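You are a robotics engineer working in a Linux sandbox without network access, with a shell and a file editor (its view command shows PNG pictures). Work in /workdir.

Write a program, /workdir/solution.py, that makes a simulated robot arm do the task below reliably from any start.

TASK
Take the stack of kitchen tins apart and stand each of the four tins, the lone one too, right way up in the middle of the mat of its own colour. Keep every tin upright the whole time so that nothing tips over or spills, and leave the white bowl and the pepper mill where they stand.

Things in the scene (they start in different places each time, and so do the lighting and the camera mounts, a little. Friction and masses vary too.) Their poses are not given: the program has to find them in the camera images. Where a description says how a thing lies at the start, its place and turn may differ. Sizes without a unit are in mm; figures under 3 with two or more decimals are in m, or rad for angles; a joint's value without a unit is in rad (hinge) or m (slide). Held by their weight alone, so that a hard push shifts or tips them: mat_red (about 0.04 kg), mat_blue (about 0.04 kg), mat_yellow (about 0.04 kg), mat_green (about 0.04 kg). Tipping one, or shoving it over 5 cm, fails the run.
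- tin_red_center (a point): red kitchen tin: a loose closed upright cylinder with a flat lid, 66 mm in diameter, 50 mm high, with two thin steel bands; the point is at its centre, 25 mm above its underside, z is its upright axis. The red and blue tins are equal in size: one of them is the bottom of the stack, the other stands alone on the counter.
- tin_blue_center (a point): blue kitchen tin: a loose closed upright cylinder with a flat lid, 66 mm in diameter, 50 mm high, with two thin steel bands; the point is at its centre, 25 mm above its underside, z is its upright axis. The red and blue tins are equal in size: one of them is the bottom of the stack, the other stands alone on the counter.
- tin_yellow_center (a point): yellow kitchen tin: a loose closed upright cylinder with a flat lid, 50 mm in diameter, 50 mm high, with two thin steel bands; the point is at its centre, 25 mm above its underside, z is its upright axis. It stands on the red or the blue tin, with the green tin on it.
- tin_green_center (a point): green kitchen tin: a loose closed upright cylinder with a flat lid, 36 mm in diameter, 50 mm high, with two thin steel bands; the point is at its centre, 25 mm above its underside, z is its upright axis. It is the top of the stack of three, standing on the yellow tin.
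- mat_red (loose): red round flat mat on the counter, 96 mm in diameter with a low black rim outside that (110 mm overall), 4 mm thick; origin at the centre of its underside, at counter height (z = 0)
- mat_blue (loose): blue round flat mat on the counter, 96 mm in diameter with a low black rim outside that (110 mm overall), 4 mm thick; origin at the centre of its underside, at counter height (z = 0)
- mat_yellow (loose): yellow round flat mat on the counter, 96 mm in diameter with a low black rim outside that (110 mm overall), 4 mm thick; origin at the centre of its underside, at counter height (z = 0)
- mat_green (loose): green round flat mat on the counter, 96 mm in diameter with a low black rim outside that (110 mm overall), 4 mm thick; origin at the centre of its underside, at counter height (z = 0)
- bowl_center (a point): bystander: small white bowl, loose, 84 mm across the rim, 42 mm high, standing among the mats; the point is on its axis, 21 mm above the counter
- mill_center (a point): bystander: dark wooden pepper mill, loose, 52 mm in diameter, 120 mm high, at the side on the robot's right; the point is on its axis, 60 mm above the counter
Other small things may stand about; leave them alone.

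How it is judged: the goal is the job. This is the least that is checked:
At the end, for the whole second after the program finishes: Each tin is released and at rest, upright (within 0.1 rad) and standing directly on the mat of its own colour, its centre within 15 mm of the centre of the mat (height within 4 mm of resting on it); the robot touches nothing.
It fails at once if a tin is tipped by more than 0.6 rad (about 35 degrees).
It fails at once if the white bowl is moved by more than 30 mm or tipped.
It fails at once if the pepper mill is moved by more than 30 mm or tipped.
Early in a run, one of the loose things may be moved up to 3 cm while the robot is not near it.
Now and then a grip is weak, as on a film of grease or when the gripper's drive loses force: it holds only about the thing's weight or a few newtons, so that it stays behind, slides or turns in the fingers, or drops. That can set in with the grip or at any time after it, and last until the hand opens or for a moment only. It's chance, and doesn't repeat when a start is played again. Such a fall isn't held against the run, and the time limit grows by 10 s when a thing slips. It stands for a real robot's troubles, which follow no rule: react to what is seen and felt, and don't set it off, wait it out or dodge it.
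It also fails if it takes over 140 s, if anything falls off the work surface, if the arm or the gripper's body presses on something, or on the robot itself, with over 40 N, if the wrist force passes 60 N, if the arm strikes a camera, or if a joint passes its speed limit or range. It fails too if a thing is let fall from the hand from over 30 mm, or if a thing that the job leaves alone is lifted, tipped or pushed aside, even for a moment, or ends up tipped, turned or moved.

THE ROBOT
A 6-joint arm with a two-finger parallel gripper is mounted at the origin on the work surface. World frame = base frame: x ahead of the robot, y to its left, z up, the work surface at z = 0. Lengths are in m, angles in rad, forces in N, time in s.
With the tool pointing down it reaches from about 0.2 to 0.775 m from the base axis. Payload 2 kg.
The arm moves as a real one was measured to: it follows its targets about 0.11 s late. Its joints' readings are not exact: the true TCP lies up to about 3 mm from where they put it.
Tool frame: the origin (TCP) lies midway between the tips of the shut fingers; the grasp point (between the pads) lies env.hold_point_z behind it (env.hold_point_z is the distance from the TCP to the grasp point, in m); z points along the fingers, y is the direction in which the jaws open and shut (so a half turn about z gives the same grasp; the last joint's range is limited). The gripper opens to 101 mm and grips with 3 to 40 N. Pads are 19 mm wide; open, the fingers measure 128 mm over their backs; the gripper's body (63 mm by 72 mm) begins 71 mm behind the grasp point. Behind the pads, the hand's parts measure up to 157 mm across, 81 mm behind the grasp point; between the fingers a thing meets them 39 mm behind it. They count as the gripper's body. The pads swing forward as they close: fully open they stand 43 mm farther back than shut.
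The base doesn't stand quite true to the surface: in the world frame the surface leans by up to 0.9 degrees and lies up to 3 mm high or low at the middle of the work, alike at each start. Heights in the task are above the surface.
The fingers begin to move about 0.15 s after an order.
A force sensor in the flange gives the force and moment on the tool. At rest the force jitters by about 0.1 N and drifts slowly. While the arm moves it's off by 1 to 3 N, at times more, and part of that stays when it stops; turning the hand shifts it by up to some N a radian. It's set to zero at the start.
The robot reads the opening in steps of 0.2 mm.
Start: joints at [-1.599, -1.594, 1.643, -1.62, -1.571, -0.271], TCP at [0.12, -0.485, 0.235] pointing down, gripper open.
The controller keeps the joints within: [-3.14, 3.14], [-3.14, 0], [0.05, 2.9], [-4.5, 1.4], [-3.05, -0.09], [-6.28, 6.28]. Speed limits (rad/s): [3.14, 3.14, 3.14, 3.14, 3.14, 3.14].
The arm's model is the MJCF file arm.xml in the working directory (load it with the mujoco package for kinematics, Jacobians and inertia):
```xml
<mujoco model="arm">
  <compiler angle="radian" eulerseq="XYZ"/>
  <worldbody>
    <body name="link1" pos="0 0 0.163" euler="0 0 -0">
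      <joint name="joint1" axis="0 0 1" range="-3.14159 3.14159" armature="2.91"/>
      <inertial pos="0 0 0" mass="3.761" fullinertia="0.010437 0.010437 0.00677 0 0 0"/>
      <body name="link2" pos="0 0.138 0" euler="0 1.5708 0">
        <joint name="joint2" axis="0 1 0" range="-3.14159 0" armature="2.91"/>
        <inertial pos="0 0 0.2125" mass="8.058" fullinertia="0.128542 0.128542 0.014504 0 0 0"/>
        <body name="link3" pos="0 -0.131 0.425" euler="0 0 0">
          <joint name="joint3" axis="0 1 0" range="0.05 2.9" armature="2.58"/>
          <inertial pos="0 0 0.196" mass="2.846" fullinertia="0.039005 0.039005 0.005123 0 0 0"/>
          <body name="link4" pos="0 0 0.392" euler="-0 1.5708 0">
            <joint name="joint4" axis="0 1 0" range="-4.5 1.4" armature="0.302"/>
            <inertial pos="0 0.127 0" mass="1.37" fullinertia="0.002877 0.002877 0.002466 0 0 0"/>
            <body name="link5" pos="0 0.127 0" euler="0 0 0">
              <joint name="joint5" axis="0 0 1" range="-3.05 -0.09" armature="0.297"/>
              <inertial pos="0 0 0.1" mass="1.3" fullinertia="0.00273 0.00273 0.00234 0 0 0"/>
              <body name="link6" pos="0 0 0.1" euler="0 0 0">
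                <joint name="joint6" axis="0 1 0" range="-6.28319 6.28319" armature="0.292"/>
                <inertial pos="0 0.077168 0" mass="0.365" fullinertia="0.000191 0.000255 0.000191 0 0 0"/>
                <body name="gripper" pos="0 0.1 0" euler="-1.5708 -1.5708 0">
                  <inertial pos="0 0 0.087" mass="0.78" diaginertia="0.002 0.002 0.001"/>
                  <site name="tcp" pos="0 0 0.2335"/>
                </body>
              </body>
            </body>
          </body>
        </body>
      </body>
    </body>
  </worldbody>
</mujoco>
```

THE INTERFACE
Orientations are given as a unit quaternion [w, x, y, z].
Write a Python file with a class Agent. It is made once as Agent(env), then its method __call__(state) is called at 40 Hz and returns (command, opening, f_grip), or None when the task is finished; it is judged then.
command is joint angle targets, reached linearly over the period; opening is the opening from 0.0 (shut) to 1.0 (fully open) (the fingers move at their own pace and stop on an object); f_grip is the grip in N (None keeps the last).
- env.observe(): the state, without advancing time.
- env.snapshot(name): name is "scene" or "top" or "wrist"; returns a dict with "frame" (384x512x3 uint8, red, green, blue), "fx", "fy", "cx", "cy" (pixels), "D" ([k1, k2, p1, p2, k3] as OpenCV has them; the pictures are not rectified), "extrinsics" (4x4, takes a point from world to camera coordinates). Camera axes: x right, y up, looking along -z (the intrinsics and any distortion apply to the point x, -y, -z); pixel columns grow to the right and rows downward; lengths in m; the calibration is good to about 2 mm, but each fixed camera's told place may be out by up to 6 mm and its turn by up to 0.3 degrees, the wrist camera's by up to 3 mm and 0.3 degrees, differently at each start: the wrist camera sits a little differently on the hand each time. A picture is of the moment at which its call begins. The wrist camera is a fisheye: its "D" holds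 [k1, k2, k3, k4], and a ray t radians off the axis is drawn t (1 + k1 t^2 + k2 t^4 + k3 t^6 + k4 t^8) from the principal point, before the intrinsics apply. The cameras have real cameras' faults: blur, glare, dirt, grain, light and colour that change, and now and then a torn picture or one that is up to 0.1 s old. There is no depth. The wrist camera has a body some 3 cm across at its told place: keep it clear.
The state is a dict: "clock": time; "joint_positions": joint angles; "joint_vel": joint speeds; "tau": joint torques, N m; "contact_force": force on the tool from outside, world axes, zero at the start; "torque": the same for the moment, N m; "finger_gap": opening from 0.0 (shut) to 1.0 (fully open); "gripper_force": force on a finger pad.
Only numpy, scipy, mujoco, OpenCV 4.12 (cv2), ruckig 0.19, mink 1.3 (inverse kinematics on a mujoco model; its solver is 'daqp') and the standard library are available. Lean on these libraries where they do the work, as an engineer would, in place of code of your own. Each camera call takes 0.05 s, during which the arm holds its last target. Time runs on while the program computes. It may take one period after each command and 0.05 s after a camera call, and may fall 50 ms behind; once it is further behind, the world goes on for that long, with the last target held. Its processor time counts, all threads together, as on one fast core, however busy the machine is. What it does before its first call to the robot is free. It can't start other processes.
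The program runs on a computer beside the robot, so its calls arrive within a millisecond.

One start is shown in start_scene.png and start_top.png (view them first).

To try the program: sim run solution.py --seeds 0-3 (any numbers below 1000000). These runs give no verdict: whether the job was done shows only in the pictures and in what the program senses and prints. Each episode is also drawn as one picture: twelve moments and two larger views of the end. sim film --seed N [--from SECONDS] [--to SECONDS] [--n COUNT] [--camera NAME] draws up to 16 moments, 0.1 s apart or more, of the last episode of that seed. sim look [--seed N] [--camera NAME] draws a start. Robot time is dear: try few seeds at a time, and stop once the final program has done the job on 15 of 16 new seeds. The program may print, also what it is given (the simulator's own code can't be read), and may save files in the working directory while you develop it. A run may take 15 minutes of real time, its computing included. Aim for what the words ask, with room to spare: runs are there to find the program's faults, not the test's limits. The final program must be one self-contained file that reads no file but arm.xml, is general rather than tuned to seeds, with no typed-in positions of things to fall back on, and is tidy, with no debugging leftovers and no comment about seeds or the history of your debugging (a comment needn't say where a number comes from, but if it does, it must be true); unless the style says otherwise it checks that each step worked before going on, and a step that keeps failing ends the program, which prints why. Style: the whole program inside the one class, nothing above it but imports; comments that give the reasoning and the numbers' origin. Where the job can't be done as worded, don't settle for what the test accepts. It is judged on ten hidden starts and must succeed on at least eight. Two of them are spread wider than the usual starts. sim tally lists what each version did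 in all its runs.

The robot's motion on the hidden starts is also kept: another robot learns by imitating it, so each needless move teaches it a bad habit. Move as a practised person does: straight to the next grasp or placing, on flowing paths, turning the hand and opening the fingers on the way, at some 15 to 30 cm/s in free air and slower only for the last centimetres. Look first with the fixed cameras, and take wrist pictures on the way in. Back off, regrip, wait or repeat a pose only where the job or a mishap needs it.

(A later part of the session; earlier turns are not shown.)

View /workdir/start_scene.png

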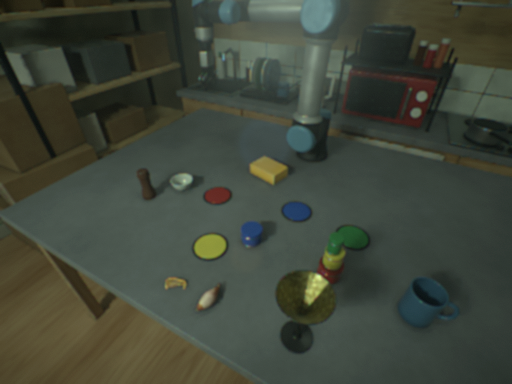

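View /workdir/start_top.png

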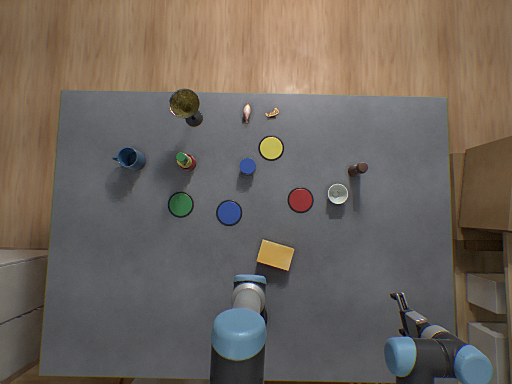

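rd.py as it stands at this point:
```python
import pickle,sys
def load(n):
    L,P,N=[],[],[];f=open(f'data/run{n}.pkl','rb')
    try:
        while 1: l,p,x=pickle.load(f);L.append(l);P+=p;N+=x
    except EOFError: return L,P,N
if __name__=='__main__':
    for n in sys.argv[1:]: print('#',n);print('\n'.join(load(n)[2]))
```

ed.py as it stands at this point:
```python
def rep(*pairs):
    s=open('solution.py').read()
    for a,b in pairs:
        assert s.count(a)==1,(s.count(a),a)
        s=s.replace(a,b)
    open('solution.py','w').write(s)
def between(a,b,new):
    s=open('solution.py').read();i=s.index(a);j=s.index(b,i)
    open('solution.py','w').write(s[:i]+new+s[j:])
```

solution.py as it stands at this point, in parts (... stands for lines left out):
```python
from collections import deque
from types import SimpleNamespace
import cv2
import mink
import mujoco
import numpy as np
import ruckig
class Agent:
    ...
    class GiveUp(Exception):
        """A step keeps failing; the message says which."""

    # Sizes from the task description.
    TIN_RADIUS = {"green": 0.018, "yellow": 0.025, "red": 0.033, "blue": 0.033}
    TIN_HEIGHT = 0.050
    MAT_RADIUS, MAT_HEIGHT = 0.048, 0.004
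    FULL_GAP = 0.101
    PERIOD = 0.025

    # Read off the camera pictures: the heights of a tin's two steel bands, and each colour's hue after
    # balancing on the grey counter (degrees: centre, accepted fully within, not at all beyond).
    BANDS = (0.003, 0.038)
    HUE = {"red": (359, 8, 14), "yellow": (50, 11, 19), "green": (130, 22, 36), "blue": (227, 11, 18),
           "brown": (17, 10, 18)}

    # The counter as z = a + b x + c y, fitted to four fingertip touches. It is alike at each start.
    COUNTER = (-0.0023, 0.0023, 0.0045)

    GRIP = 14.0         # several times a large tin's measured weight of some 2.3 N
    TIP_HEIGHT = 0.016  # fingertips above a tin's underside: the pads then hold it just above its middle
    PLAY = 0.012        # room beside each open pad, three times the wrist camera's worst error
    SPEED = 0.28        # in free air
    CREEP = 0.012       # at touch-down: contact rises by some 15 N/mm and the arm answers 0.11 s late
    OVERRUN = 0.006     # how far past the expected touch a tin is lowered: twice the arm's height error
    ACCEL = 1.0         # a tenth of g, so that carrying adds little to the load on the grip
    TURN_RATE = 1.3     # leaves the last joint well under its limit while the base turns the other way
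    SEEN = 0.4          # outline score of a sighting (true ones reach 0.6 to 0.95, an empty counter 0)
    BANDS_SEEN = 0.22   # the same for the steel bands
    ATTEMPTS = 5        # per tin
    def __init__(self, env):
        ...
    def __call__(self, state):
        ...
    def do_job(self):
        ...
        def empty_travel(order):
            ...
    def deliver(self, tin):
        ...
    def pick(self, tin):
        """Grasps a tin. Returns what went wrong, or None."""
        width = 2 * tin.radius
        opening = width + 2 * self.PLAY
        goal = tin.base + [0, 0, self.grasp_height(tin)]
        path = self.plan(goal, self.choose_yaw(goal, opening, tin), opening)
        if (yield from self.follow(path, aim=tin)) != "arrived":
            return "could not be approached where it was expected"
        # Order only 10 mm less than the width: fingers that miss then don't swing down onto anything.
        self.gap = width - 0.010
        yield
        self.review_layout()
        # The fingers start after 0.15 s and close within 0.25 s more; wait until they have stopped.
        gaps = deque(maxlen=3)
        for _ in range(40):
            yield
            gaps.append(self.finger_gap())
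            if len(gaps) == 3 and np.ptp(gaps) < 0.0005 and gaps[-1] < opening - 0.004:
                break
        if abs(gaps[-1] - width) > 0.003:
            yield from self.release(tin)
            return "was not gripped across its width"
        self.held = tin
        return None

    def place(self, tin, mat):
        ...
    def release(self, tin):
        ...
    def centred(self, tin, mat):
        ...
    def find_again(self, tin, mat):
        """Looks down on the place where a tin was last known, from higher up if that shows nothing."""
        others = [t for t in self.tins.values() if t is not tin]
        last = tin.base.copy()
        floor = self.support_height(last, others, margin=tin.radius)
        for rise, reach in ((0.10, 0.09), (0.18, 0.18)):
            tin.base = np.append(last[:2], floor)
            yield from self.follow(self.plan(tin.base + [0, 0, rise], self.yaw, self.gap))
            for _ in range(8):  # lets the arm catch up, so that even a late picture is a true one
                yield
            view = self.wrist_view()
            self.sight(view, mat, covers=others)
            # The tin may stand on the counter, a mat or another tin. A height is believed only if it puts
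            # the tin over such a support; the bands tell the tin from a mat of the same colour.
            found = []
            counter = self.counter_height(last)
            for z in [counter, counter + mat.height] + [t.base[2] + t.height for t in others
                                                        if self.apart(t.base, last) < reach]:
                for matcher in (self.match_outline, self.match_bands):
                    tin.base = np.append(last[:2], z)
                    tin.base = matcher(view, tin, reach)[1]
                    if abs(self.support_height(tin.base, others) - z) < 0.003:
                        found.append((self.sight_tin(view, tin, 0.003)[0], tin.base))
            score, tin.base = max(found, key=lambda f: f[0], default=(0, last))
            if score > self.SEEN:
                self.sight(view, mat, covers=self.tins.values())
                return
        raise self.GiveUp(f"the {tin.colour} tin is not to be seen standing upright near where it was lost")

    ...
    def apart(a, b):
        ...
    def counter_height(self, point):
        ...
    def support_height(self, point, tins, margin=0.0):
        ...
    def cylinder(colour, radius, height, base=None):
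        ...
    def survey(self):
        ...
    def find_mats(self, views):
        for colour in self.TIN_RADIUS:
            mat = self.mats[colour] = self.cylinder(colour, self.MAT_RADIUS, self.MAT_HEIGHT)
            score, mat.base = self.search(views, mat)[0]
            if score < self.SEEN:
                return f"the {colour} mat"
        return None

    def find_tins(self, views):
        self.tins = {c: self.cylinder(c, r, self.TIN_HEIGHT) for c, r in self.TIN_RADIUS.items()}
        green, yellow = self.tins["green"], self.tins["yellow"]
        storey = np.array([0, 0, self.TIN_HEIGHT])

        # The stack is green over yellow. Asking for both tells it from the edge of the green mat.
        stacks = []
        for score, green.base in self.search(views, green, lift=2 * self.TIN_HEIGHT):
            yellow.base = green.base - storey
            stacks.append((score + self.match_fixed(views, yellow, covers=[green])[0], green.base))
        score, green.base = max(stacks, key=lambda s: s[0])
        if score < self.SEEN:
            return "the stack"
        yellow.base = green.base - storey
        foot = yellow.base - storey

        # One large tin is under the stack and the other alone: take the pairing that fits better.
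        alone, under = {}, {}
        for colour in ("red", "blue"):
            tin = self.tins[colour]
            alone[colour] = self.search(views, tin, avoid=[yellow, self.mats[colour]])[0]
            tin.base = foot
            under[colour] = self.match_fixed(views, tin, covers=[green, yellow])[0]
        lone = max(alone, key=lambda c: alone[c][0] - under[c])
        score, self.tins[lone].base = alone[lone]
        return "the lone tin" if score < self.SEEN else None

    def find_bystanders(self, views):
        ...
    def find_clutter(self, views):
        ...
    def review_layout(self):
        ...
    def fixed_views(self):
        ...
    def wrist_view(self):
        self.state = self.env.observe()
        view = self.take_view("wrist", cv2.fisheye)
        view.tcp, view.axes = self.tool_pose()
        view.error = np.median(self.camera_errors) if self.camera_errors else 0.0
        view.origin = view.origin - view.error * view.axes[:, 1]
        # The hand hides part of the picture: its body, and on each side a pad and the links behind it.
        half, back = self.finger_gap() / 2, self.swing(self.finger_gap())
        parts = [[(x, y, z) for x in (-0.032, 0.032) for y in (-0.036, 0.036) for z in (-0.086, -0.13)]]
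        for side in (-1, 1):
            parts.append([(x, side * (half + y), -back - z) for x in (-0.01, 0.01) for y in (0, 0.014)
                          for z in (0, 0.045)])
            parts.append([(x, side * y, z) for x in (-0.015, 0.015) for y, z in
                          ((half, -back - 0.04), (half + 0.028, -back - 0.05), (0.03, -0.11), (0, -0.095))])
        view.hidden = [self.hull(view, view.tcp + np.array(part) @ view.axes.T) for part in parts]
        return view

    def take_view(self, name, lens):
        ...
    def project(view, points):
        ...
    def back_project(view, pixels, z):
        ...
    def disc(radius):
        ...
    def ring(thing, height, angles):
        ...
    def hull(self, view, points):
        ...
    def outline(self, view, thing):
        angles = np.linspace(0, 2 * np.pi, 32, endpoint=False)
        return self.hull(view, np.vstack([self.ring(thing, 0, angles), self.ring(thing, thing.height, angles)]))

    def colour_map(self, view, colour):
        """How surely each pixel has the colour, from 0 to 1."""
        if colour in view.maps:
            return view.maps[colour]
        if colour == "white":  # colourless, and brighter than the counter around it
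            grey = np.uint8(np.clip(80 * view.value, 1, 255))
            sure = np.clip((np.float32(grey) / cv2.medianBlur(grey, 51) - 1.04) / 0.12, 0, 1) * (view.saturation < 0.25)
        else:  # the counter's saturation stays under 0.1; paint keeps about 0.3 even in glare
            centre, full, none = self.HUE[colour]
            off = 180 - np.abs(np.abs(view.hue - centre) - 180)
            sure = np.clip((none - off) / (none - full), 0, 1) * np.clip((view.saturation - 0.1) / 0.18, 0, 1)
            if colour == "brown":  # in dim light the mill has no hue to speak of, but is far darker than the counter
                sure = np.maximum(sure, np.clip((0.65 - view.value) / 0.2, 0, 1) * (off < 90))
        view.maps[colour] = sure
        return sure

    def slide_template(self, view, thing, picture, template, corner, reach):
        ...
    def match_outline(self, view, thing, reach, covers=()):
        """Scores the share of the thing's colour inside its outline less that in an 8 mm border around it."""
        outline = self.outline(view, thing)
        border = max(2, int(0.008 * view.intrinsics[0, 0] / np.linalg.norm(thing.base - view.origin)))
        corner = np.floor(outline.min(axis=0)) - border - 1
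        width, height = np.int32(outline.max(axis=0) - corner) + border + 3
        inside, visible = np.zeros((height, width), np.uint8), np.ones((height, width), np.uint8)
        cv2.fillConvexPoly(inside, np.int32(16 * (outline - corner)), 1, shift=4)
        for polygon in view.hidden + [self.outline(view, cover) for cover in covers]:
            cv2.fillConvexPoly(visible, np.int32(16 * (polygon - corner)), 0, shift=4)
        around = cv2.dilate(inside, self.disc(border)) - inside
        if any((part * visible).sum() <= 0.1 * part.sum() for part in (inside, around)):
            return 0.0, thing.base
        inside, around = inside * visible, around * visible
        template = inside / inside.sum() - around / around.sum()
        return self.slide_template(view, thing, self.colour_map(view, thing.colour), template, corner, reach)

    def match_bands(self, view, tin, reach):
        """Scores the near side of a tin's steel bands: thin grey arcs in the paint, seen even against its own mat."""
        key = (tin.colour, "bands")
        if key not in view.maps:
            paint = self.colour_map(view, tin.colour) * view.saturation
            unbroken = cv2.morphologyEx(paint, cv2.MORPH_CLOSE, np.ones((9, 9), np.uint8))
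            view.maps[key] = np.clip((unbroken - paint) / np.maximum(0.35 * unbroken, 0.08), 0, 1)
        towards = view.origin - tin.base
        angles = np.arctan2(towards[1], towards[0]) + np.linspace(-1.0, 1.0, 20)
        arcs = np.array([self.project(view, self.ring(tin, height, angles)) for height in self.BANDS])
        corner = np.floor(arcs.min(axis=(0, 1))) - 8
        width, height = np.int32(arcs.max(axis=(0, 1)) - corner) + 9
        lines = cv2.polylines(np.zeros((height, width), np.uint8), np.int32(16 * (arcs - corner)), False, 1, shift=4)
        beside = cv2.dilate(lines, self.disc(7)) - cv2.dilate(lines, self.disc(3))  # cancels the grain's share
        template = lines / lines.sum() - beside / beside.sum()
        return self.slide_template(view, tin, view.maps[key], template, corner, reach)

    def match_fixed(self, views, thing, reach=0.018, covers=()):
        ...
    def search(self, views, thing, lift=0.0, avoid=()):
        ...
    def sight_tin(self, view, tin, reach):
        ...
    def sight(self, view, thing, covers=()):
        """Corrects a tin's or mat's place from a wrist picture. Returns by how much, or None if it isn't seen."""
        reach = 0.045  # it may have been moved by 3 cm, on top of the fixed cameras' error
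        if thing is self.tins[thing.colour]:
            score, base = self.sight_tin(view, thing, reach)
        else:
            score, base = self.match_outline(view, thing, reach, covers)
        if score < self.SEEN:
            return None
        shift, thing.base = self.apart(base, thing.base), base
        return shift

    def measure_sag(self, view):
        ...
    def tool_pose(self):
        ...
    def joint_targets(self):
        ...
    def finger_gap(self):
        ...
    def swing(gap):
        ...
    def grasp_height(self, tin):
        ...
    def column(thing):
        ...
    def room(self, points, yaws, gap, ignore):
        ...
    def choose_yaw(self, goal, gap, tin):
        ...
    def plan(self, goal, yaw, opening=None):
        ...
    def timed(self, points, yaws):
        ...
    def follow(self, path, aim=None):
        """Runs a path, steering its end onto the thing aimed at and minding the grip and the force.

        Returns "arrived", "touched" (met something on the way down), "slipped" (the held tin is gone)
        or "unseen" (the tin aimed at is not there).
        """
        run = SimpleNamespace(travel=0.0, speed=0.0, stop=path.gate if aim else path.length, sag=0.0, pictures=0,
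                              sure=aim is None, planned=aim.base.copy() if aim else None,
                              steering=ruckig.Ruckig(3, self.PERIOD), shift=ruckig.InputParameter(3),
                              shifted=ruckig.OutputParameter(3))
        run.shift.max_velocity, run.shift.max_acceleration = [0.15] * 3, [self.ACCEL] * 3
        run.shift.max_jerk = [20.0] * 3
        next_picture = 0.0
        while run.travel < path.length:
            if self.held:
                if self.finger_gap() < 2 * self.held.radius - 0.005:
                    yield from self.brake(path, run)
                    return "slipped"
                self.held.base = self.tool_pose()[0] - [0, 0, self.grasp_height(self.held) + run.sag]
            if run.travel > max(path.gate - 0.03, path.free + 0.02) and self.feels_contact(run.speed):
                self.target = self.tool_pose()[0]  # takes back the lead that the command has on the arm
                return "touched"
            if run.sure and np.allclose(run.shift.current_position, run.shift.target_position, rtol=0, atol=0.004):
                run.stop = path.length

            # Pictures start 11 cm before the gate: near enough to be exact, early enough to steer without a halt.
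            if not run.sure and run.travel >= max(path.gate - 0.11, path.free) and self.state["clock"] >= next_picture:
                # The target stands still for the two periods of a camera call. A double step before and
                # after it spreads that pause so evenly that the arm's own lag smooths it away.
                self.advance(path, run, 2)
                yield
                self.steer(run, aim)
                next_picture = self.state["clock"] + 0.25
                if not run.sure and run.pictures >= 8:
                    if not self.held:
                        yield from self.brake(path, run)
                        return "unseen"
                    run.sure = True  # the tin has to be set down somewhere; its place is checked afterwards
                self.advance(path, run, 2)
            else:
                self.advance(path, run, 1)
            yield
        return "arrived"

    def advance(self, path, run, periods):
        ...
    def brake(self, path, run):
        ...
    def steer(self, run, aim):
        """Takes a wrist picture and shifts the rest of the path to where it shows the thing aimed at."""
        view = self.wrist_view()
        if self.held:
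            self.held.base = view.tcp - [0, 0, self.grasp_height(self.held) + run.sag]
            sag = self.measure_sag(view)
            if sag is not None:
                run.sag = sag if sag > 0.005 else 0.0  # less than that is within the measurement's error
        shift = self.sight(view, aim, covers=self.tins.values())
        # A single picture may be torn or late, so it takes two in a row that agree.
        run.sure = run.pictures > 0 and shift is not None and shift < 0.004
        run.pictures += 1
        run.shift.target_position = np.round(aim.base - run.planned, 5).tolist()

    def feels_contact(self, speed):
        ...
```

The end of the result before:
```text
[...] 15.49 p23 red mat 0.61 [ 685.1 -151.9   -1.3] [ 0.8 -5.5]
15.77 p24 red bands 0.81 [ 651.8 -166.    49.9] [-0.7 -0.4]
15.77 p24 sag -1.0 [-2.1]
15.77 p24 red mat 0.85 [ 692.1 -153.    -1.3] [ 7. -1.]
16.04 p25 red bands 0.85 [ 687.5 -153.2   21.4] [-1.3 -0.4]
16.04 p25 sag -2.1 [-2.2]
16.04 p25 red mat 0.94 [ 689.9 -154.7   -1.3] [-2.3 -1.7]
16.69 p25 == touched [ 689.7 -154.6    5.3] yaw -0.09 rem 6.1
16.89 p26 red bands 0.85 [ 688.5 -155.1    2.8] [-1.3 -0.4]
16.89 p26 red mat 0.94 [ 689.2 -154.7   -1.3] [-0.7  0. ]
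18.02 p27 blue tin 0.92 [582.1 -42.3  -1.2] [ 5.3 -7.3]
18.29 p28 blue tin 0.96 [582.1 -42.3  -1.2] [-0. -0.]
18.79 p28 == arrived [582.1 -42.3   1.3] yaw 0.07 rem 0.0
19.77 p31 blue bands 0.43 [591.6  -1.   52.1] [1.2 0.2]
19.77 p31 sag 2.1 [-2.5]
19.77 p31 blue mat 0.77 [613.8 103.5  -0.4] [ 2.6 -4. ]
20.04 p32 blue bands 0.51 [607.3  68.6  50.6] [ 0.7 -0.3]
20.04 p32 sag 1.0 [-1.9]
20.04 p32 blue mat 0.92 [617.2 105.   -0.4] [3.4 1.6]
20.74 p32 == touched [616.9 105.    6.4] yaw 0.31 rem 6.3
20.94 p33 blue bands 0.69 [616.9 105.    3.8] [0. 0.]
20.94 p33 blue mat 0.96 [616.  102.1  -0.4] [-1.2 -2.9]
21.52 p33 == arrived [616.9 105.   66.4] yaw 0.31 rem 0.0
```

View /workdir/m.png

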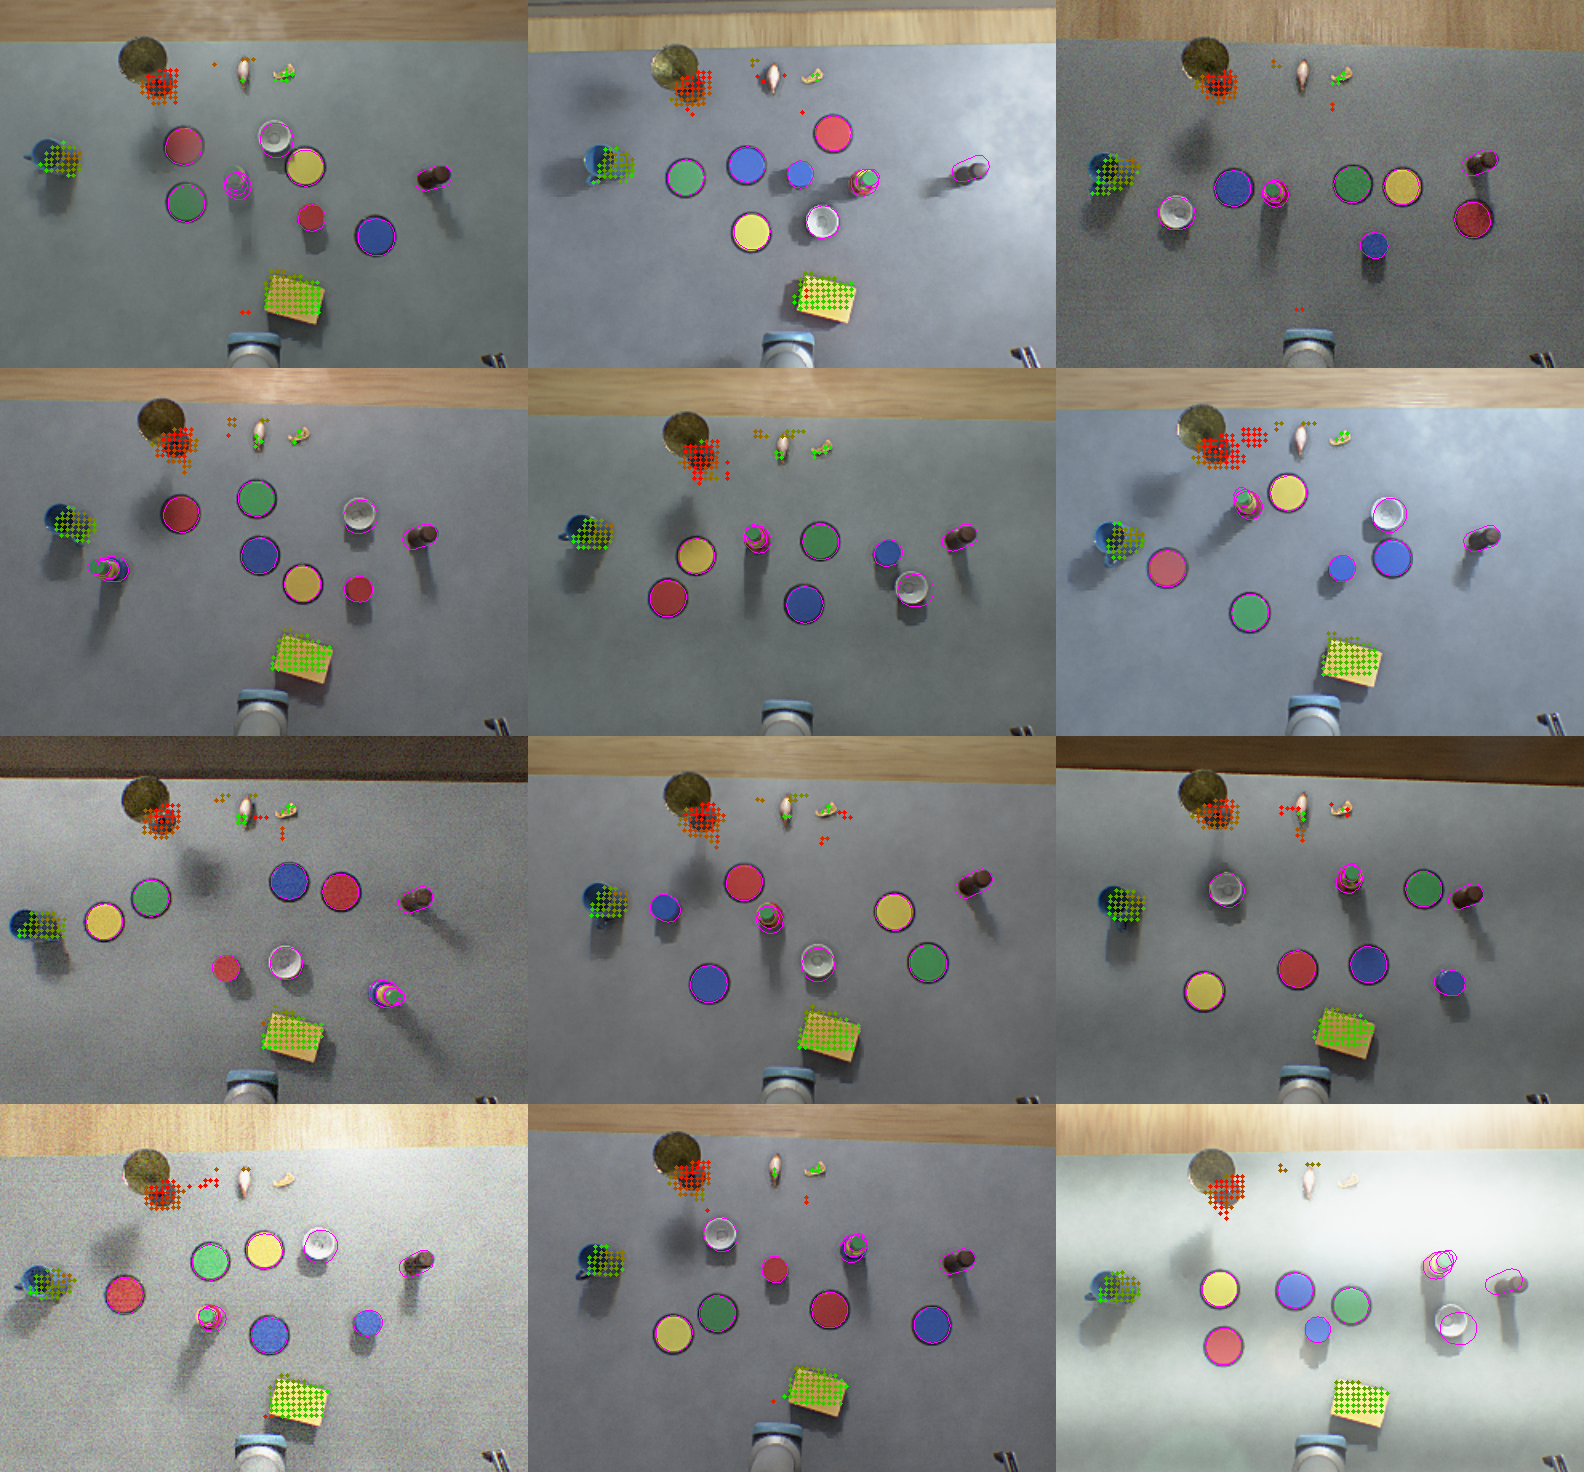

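```bash
cd /workdir; cat > show.py <<'E'
import sys
from rd import load
from solution import *
class Env:
    def observe(s): return s.p[1]
    def snapshot(s,n): return s.p[2]
def view(p):
    e=Env();e.p=p;A=Agent(e);return A,(A.wrist_view() if p[0]=='wrist' else A.take_view(p[0],cv2))
if __name__=='__main__':
  T=[]
  for a in sys.argv[1:]:
    n,i,c=a.split(':');p=load(n)[1][int(i)];A,v=view(p)
    im=p[2]['frame'][...,::-1].copy();cv2.polylines(im,[np.int32(h) for h in v.hidden],True,(255,0,255))
    h=np.uint8(255*cv2.cvtColor(cv2.merge([v.hue,v.hue*0+1,np.clip(v.saturation*2,0,1)]),cv2.COLOR_HSV2BGR))
    T.append(np.hstack([im,h,np.uint8(255*A.colour_map(v,c))[...,None].repeat(3,2)]))
  cv2.imwrite('m.png',np.vstack(T))
E
python show.py 0:9:yellow 0:28:blue 1:3:green 1:4:green
```

View /workdir/m.png

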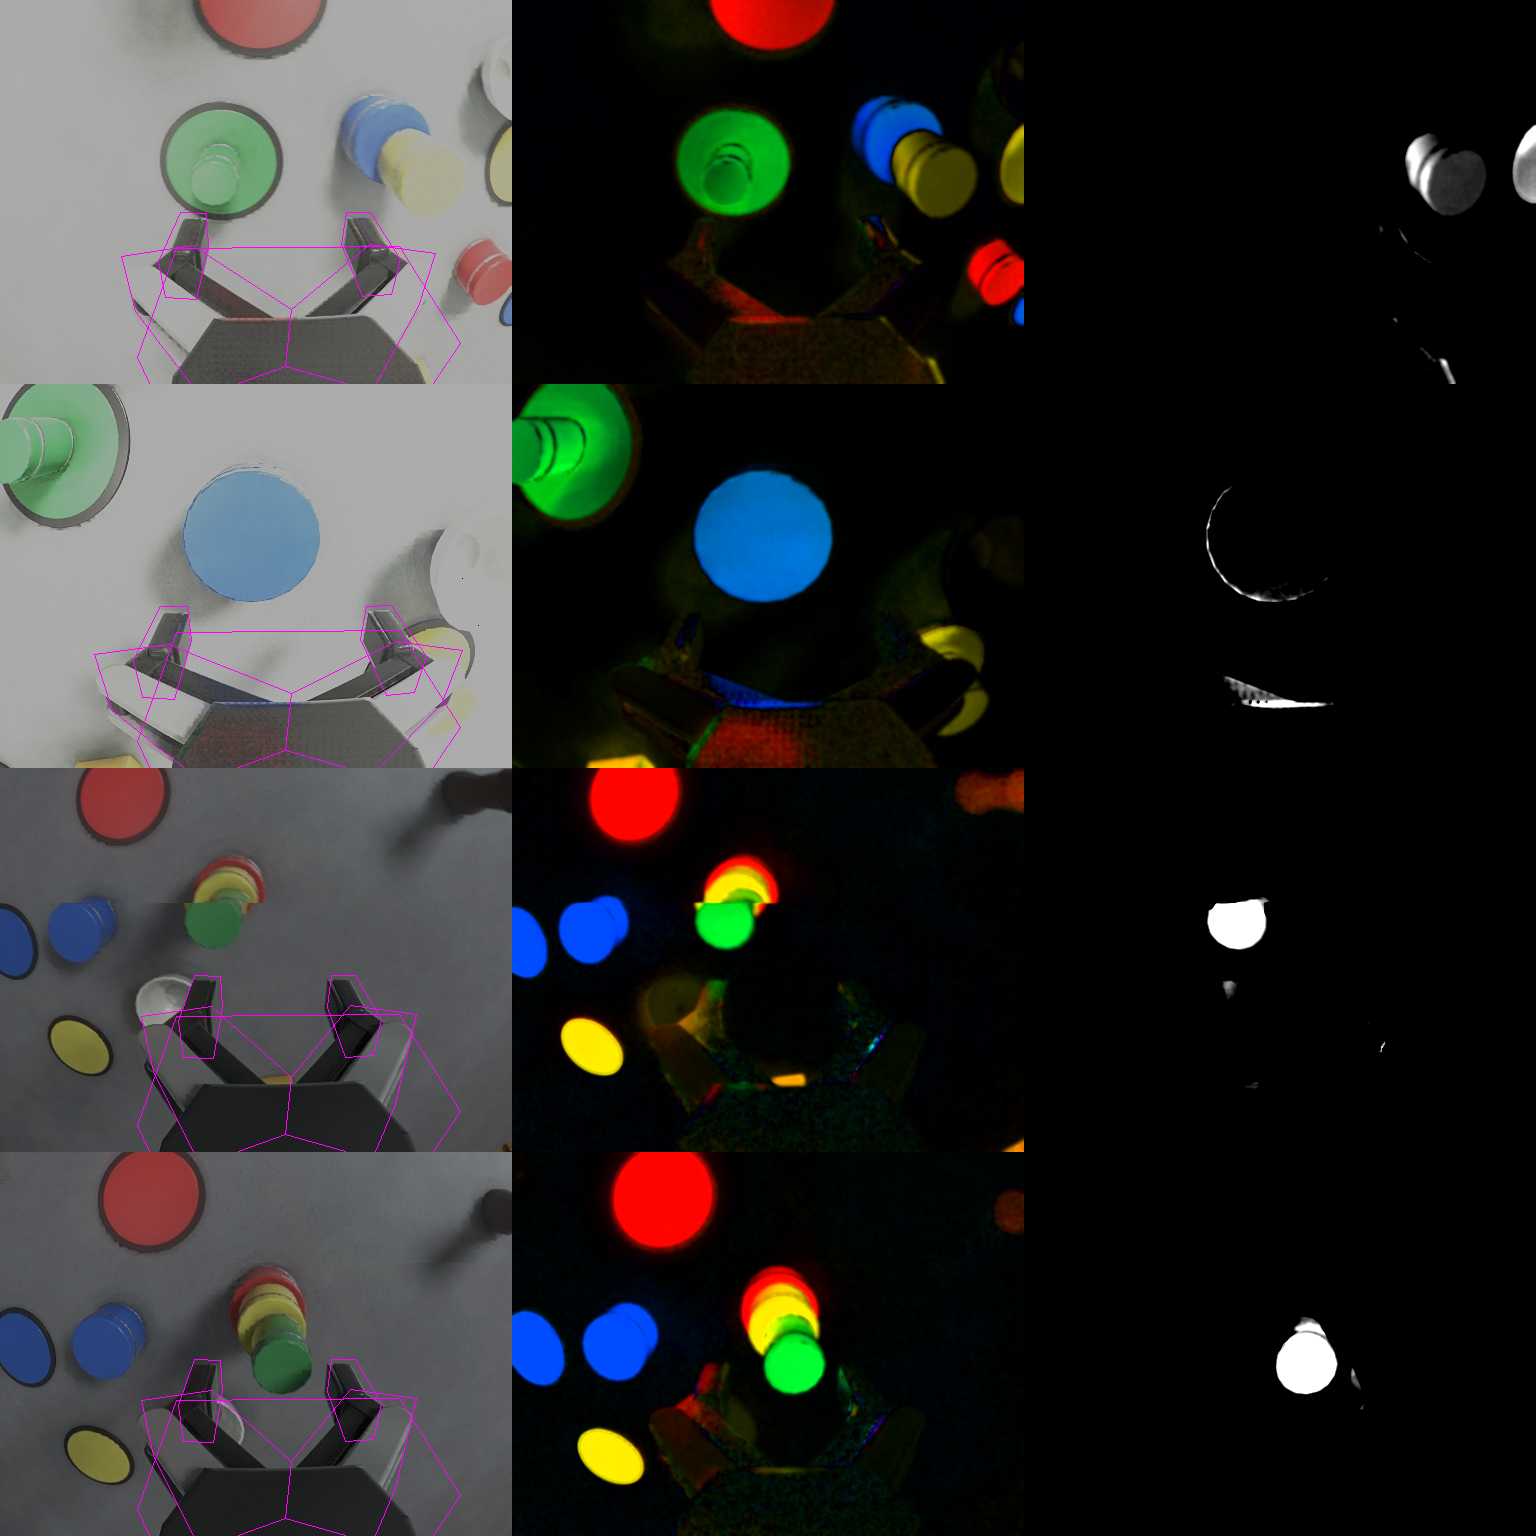

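```bash
cd /workdir; python - <<'E'
from ed import *
between('    # Read off the camera','    # The counter as','''    # Read off the camera pictures: the heights of a tin's two steel bands, and each colour's hue after
    # balancing on the grey counter (degrees: centre, usual spread, spread under overexposure).
    BANDS = (0.003, 0.038)
    HUE = {"red": (359, 9, 16), "yellow": (52, 12, 20), "green": (128, 22, 38), "blue": (226, 11, 46),
           "brown": (17, 10, 16)}

''')
between('        else:  # the counter\'s saturation','            if colour == "brown"','''        else:
            centre, usual, widest = self.HUE[colour]
            off = 180 - np.abs(np.abs(view.hue - centre) - 180)
            paint = view.saturation * np.clip((widest - off) / 6 + 1, 0, 1)
            # Glare can leave paint a saturation of only 0.12, so it is judged against the strongest nearby.
            # That also drops the faint tint which a tin casts on the counter.
            nearby = np.maximum(cv2.dilate(cv2.blur(paint, (5, 5)), np.ones((17, 17), np.uint8)), 0.2)
            sure = np.clip((paint / nearby - 0.3) / 0.35, 0, 1)
            view.maps[colour, "paint"] = paint
            if view.lens is not cv2.fisheye:  # a search of the whole counter meets other things of similar hue
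                sure *= np.clip((usual - off) / 12 + 1, 0.55, 1)
''')
rep(('''            paint = self.colour_map(view, tin.colour) * view.saturation
''','''            self.colour_map(view, tin.colour)
            paint = view.maps[tin.colour, "paint"]
'''),
('np.maximum(0.35 * unbroken, 0.08)','np.maximum(0.3 * unbroken, 0.06)'),
('for z in (-0.086, -0.13)]]','for z in (-0.112, -0.14)]]'),
('((half, -back - 0.04), (half + 0.028, -back - 0.05), (0.03, -0.11), (0, -0.095))','((half, -back - 0.048), (half + 0.028, -back - 0.055), (0.03, -0.11), (0, -0.1))'),
('''        if any((part * visible)''','''        if view.lens is cv2.fisheye:  # from close by a tin's side mirrors what is around it, so only its top counts
            top = self.hull(view, self.ring(thing, thing.height, self.ROUND))
            inside = cv2.fillConvexPoly(np.zeros_like(inside), np.int32(16 * (top - corner)), 1, shift=4)
        if any((part * visible)'''),
('''        angles = np.linspace(0, 2 * np.pi, 32, endpoint=False)
        return self.hull(view, np.vstack([self.ring(thing, 0, angles), self.ring(thing, thing.height, angles)]))''',
'''        return self.hull(view, np.vstack([self.ring(thing, height, self.ROUND) for height in (0, thing.height)]))'''),
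('''    PERIOD = 0.025
''','''    PERIOD = 0.025
    ROUND = np.linspace(0, 2 * np.pi, 32, endpoint=False)
'''),
('''        # Order only 10 mm less''','''        for other in self.tins.values():  # the wrist camera has now placed the tins under this one, too
            if other.base[2] < tin.base[2] - 0.04 and self.apart(other.base, goal) < 0.015:
                other.base = np.append(tin.base[:2], other.base[2])
        # Order only 10 mm less'''),
('''        shift = self.sight(view, aim, covers=self.tins.values())
        # A single picture may be torn or late, so it takes two in a row that agree.
        run.sure = run.pictures > 0 and shift is not None and shift < 0.004
''','''        if self.sight(view, aim, covers=self.tins.values()):
            # A single picture may be torn or late, so it has to agree with an earlier sighting,
            # to a third of the fingers' play for a grasp and to under half the tolerance for a placing.
            nearest = min(self.apart(aim.base, earlier) for earlier in run.sightings)
            run.sure = run.pictures > 0 and nearest < (0.006 if self.held else 0.004)
            run.sightings.append(aim.base)
'''),
('planned=aim.base.copy() if aim else None','sightings=[aim.base] if aim else []'),
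('aim.base - run.planned','aim.base - run.sightings[0]'),
('''        if score < self.SEEN:
            return None
        shift, thing.base = self.apart(base, thing.base), base
        return shift
''','''        if score > self.SEEN:
            thing.base = base
        return score > self.SEEN
'''),
("Returns by how much, or None if it isn't seen.","Returns whether it was seen."))
E
python t4.py | head -12
cat > t5.py <<'E'
import sys,re
from show import *
np.set_printoptions(precision=1,suppress=True)
for n in sys.argv[1:]:
  L,P,N=load(n)
  for l in N:
    m=re.match(r'\S+ p(\d+) (\w+) (tin|mat|bands) (\S+) \[(.*?)\] \[(.*?)\]',l)
    if not m or m[3]=='mat': continue
    A,v=view(P[int(m[1])]);b=np.array(m[5].split(),float);b[:2]-=np.array(m[6].split(),float)
    t=A.cylinder(m[2],A.TIN_RADIUS[m[2]],.05,b/1000)
    r=(A.match_outline if m[3]=='tin' else A.match_bands)(v,t,.045);print(l[:62].ljust(62),'-> %.2f'%r[0],r[1]*1000)
E
python t5.py 0 1 | grep -v 'p3[23] blue'
```

View /workdir/m.png

```text
0 0.275 0.049 0.006 159 0.27 0.2349828324101251 [[(0.45), (0.37), (0.14), (0.14)], [(0.55), (0.36), (0.25), (0.25)]]
1 0.318 0.056 0.006 153 0.27 0.23498873061010783 [[(0.6), (0.57), (0.16), (0.15)], [(0.35), (0.34), (0.3), (0.3)]]
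2 0.292 0.048 0.005 98 0.27 0.23498873061010786 [[(0.74), (0.74), (0.14), (0.14)], [(0.55), (0.54), (0.24), (0.24)]]
3 0.491 0.055 0.007 168 0.27 0.2349887306095038 [[(0.47), (0.46), (0.1), (0.09)], [(0.59), (0.56), (0.29), (0.28)]]
4 0.416 0.060 0.006 114 0.27 0.23498873061010783 [[(0.54), (0.54), (0.12), (0.11)], [(0.57), (0.43), (0.39), (0.31)]]
5 0.242 0.042 0.006 178 0.27 0.2349899306221779 [[(0.45), (0.45), (0.14), (0.14)], [(0.52), (0.31), (0.29), (0.28)]]
6 0.384 0.064 0.008 163 0.27 0.23498873065873585 [[(0.6), (0.58), (0.14), (0.14)], [(0.6), (0.54), (0.25), (0.25)]]
7 0.272 0.056 0.007 172 0.27 0.2349899306221779 [[(0.6), (0.48), (0.12), (0.06)], [(0.59), (0.31), (0.28), (0.27)]]
8 0.418 0.057 0.007 153 0.27 0.2349946288603041 [[(0.28), (0.27), (0.21), (0.2)], [(0.6), (0.54), (0.26), (0.24)]]
9 0.361 0.059 0.007 155 0.27 0.23498163254273124 [[(0.43), (0.39), (0.14), (0.14)], [(0.52), (0.42), (0.31), (0.24)]]
10 0.290 0.058 0.007 157 0.27 0.23498295017905577 [[(0.57), (0.57), (0.13), (0.13)], [(0.57), (0.51), (0.27), (0.25)]]
11 0.481 0.057 0.006 139 0.27 0.23499582892100176 [[(0.42), (0.42), (0.14), (0.1)], [(0.42), (0.42), (0.33), (0.24)]]
2.48 p2 green tin 0.62 [566.2  47.2  99.1] [11.9  7.3]         -> 0.92 [566.   46.4  99.1]
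2.76 p3 green tin 0.64 [564.1  45.8  99.1] [-2.  -1.4]         -> 0.93 [565.5  45.1  99.1]
4.43 p6 green bands 0.51 [538.8 113.5 117.1] [ 1.9 -0.1]       -> 0.51 [538.8 113.5 117.1]
4.71 p7 green bands 0.82 [514.7 164.5  66. ] [1.  0.9]         -> 0.81 [515.  163.5  66. ]
5.66 p8 green bands 0.82 [509.8 178.8   3.6] [1.2 0.4]         -> 0.83 [509.9 178.3   3.6]
6.33 p9 yellow tin 0.26 [566.1  43.   49.1] [11.8  3.1]        -> 0.86 [567.3  44.4  49.1]
6.61 p10 yellow tin 0.50 [565.4  43.1  49.1] [11.1  3.2]       -> 0.96 [566.2  42.5  49.1]
6.88 p11 yellow tin 0.68 [564.7  41.8  49.1] [-0.6 -1.3]       -> 0.97 [565.4  41.8  49.1]
8.56 p14 yellow bands 0.34 [583.  -35.   82.9] [1.8 0.4]       -> 0.33 [583.2 -36.   82.9]
8.83 p15 yellow bands 0.57 [ 596.8 -106.5   60.9] [0.2 1.2]    -> 0.49 [ 597.2 -107.5   60.9]
9.78 p16 yellow bands 0.34 [ 604.2 -137.5    2.5] [0.6 0.2]    -> 0.35 [ 604.4 -138.     2.5]
10.61 p18 red tin 0.92 [ 467.6 -147.5   -1.9] [-0.8 -0.2]      -> 0.97 [ 470.2 -147.6   -1.9]
13.06 p21 red bands 0.35 [614.7 108.8  78.9] [0.9 1.6]         -> 0.44 [615.6 108.2  78.9]
13.33 p22 red bands 0.75 [647.4 168.4  64.7] [-0.   1.3]       -> 0.82 [647.8 168.2  64.7]
14.23 p23 red bands 0.71 [659.4 188.7   4.4] [0.4 1.1]         -> 0.74 [659.9 188.5   4.4]
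15.13 p25 blue tin 0.54 [558.1  12.4  -0.9] [-13.8 -42. ]      -> 0.97 [576.1  55.5  -0.9]
15.41 p26 blue tin 0.24 [572.7  56.4  -0.9] [14.6 44.1]        -> 0.83 [577.2  59.2  -0.9]
15.68 p27 blue tin 0.05 [515.6 -29.2  -0.9] [-42.6 -41.5]      -> 0.81 [572.2  52.6  -0.9]
15.96 p28 blue tin 0.05 [515.  -27.7  -0.9] [-43.1 -40. ]      -> 0.80 [572.3  52.7  -0.9]
16.23 p29 blue tin 0.06 [515.6 -28.1  -0.9] [-42.6 -40.4]      -> 0.81 [572.4  52.7  -0.9]
16.51 p30 blue tin 0.05 [515.  -27.7  -0.9] [-43.1 -40. ]      -> 0.80 [572.3  52.7  -0.9]
16.78 p31 blue tin 0.06 [515.6 -28.1  -0.9] [-42.6 -40.4]      -> 0.81 [572.4  52.7  -0.9]
2.04 p2 green tin 0.83 [ 556.  -201.3   98.1] [4.  2.2]        -> 0.98 [ 556.  -204.1   98.1]
2.32 p3 green tin 0.70 [ 563.9 -198.7   98.1] [8.  2.6]        -> 0.87 [ 565.2 -199.3   98.1]
2.59 p4 green tin 0.74 [ 559.5 -204.6   98.1] [-4.4 -5.9]      -> 0.94 [ 561.7 -204.7   98.1]
2.87 p5 green tin 0.76 [ 555.6 -205.2   98.1] [-4.  -0.7]      -> 0.95 [ 557.6 -205.8   98.1]
3.14 p6 green tin 0.77 [ 554.9 -205.    98.1] [-0.7  0.2]      -> 0.96 [ 556.9 -205.7   98.1]
5.87 p9 green bands 0.40 [573.9 172.3  75.6] [0.2 3. ]         -> 0.46 [573.9 172.3  75.6]
6.14 p10 green bands 0.52 [581.2 240.9  56.5] [0.6 0.3]        -> 0.54 [580.  243.3  56.5]
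7.07 p11 green bands 0.62 [586.1 269.3   4.4] [ 0.2 -0.5]      -> 0.66 [584.7 272.3   4.4]
8.87 p12 yellow tin 0.90 [ 559.1 -207.3   48.1] [ 7.1 -3.8]    -> 0.97 [ 561.6 -202.3   48.1]
9.14 p13 yellow tin 0.86 [ 558.8 -205.7   48.1] [-0.3  1.6]    -> 0.96 [ 561.4 -202.7   48.1]
11.32 p16 yellow bands 0.47 [473.9  -3.5  69. ] [0.6 0.1]      -> 0.45 [473.7  -0.3  69. ]
11.59 p17 yellow bands 0.53 [447.9  61.3  55. ] [ 0.2 -1. ]    -> 0.55 [447.4  63.9  55. ]
12.54 p18 yellow bands 0.66 [435.3  93.5   3.2] [0. 0.]        -> 0.73 [434.8  95.6   3.2]
13.74 p19 red tin 0.92 [ 558.3 -204.6   -1.9] [ 6.3 -1.1]      -> 0.97 [ 559.3 -200.5   -1.9]
14.02 p20 red tin 0.92 [ 558.  -203.1   -1.9] [-0.3  1.5]      -> 0.96 [ 558.8 -200.5   -1.9]
15.49 p23 red bands 0.48 [ 584.2 -191.4   48.8] [-0.6  0.2]    -> 0.47 [ 585.  -189.    48.8]
15.77 p24 red bands 0.81 [ 651.8 -166.    49.9] [-0.7 -0.4]    -> 0.82 [ 651.7 -162.9   49.9]
16.04 p25 red bands 0.85 [ 687.5 -153.2   21.4] [-1.3 -0.4]    -> 0.87 [ 687.8 -150.6   21.4]
16.89 p26 red bands 0.85 [ 688.5 -155.1    2.8] [-1.3 -0.4]    -> 0.87 [ 688.8 -152.5    2.8]
18.02 p27 blue tin 0.92 [582.1 -42.3  -1.2] [ 5.3 -7.3]        -> 0.98 [583.  -39.5  -1.2]
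18.29 p28 blue tin 0.96 [582.1 -42.3  -1.2] [-0. -0.]          -> 0.98 [582.7 -39.3  -1.2]
19.77 p31 blue bands 0.43 [591.6  -1.   52.1] [1.2 0.2]        -> 0.44 [591.3   1.5  52.1]
```

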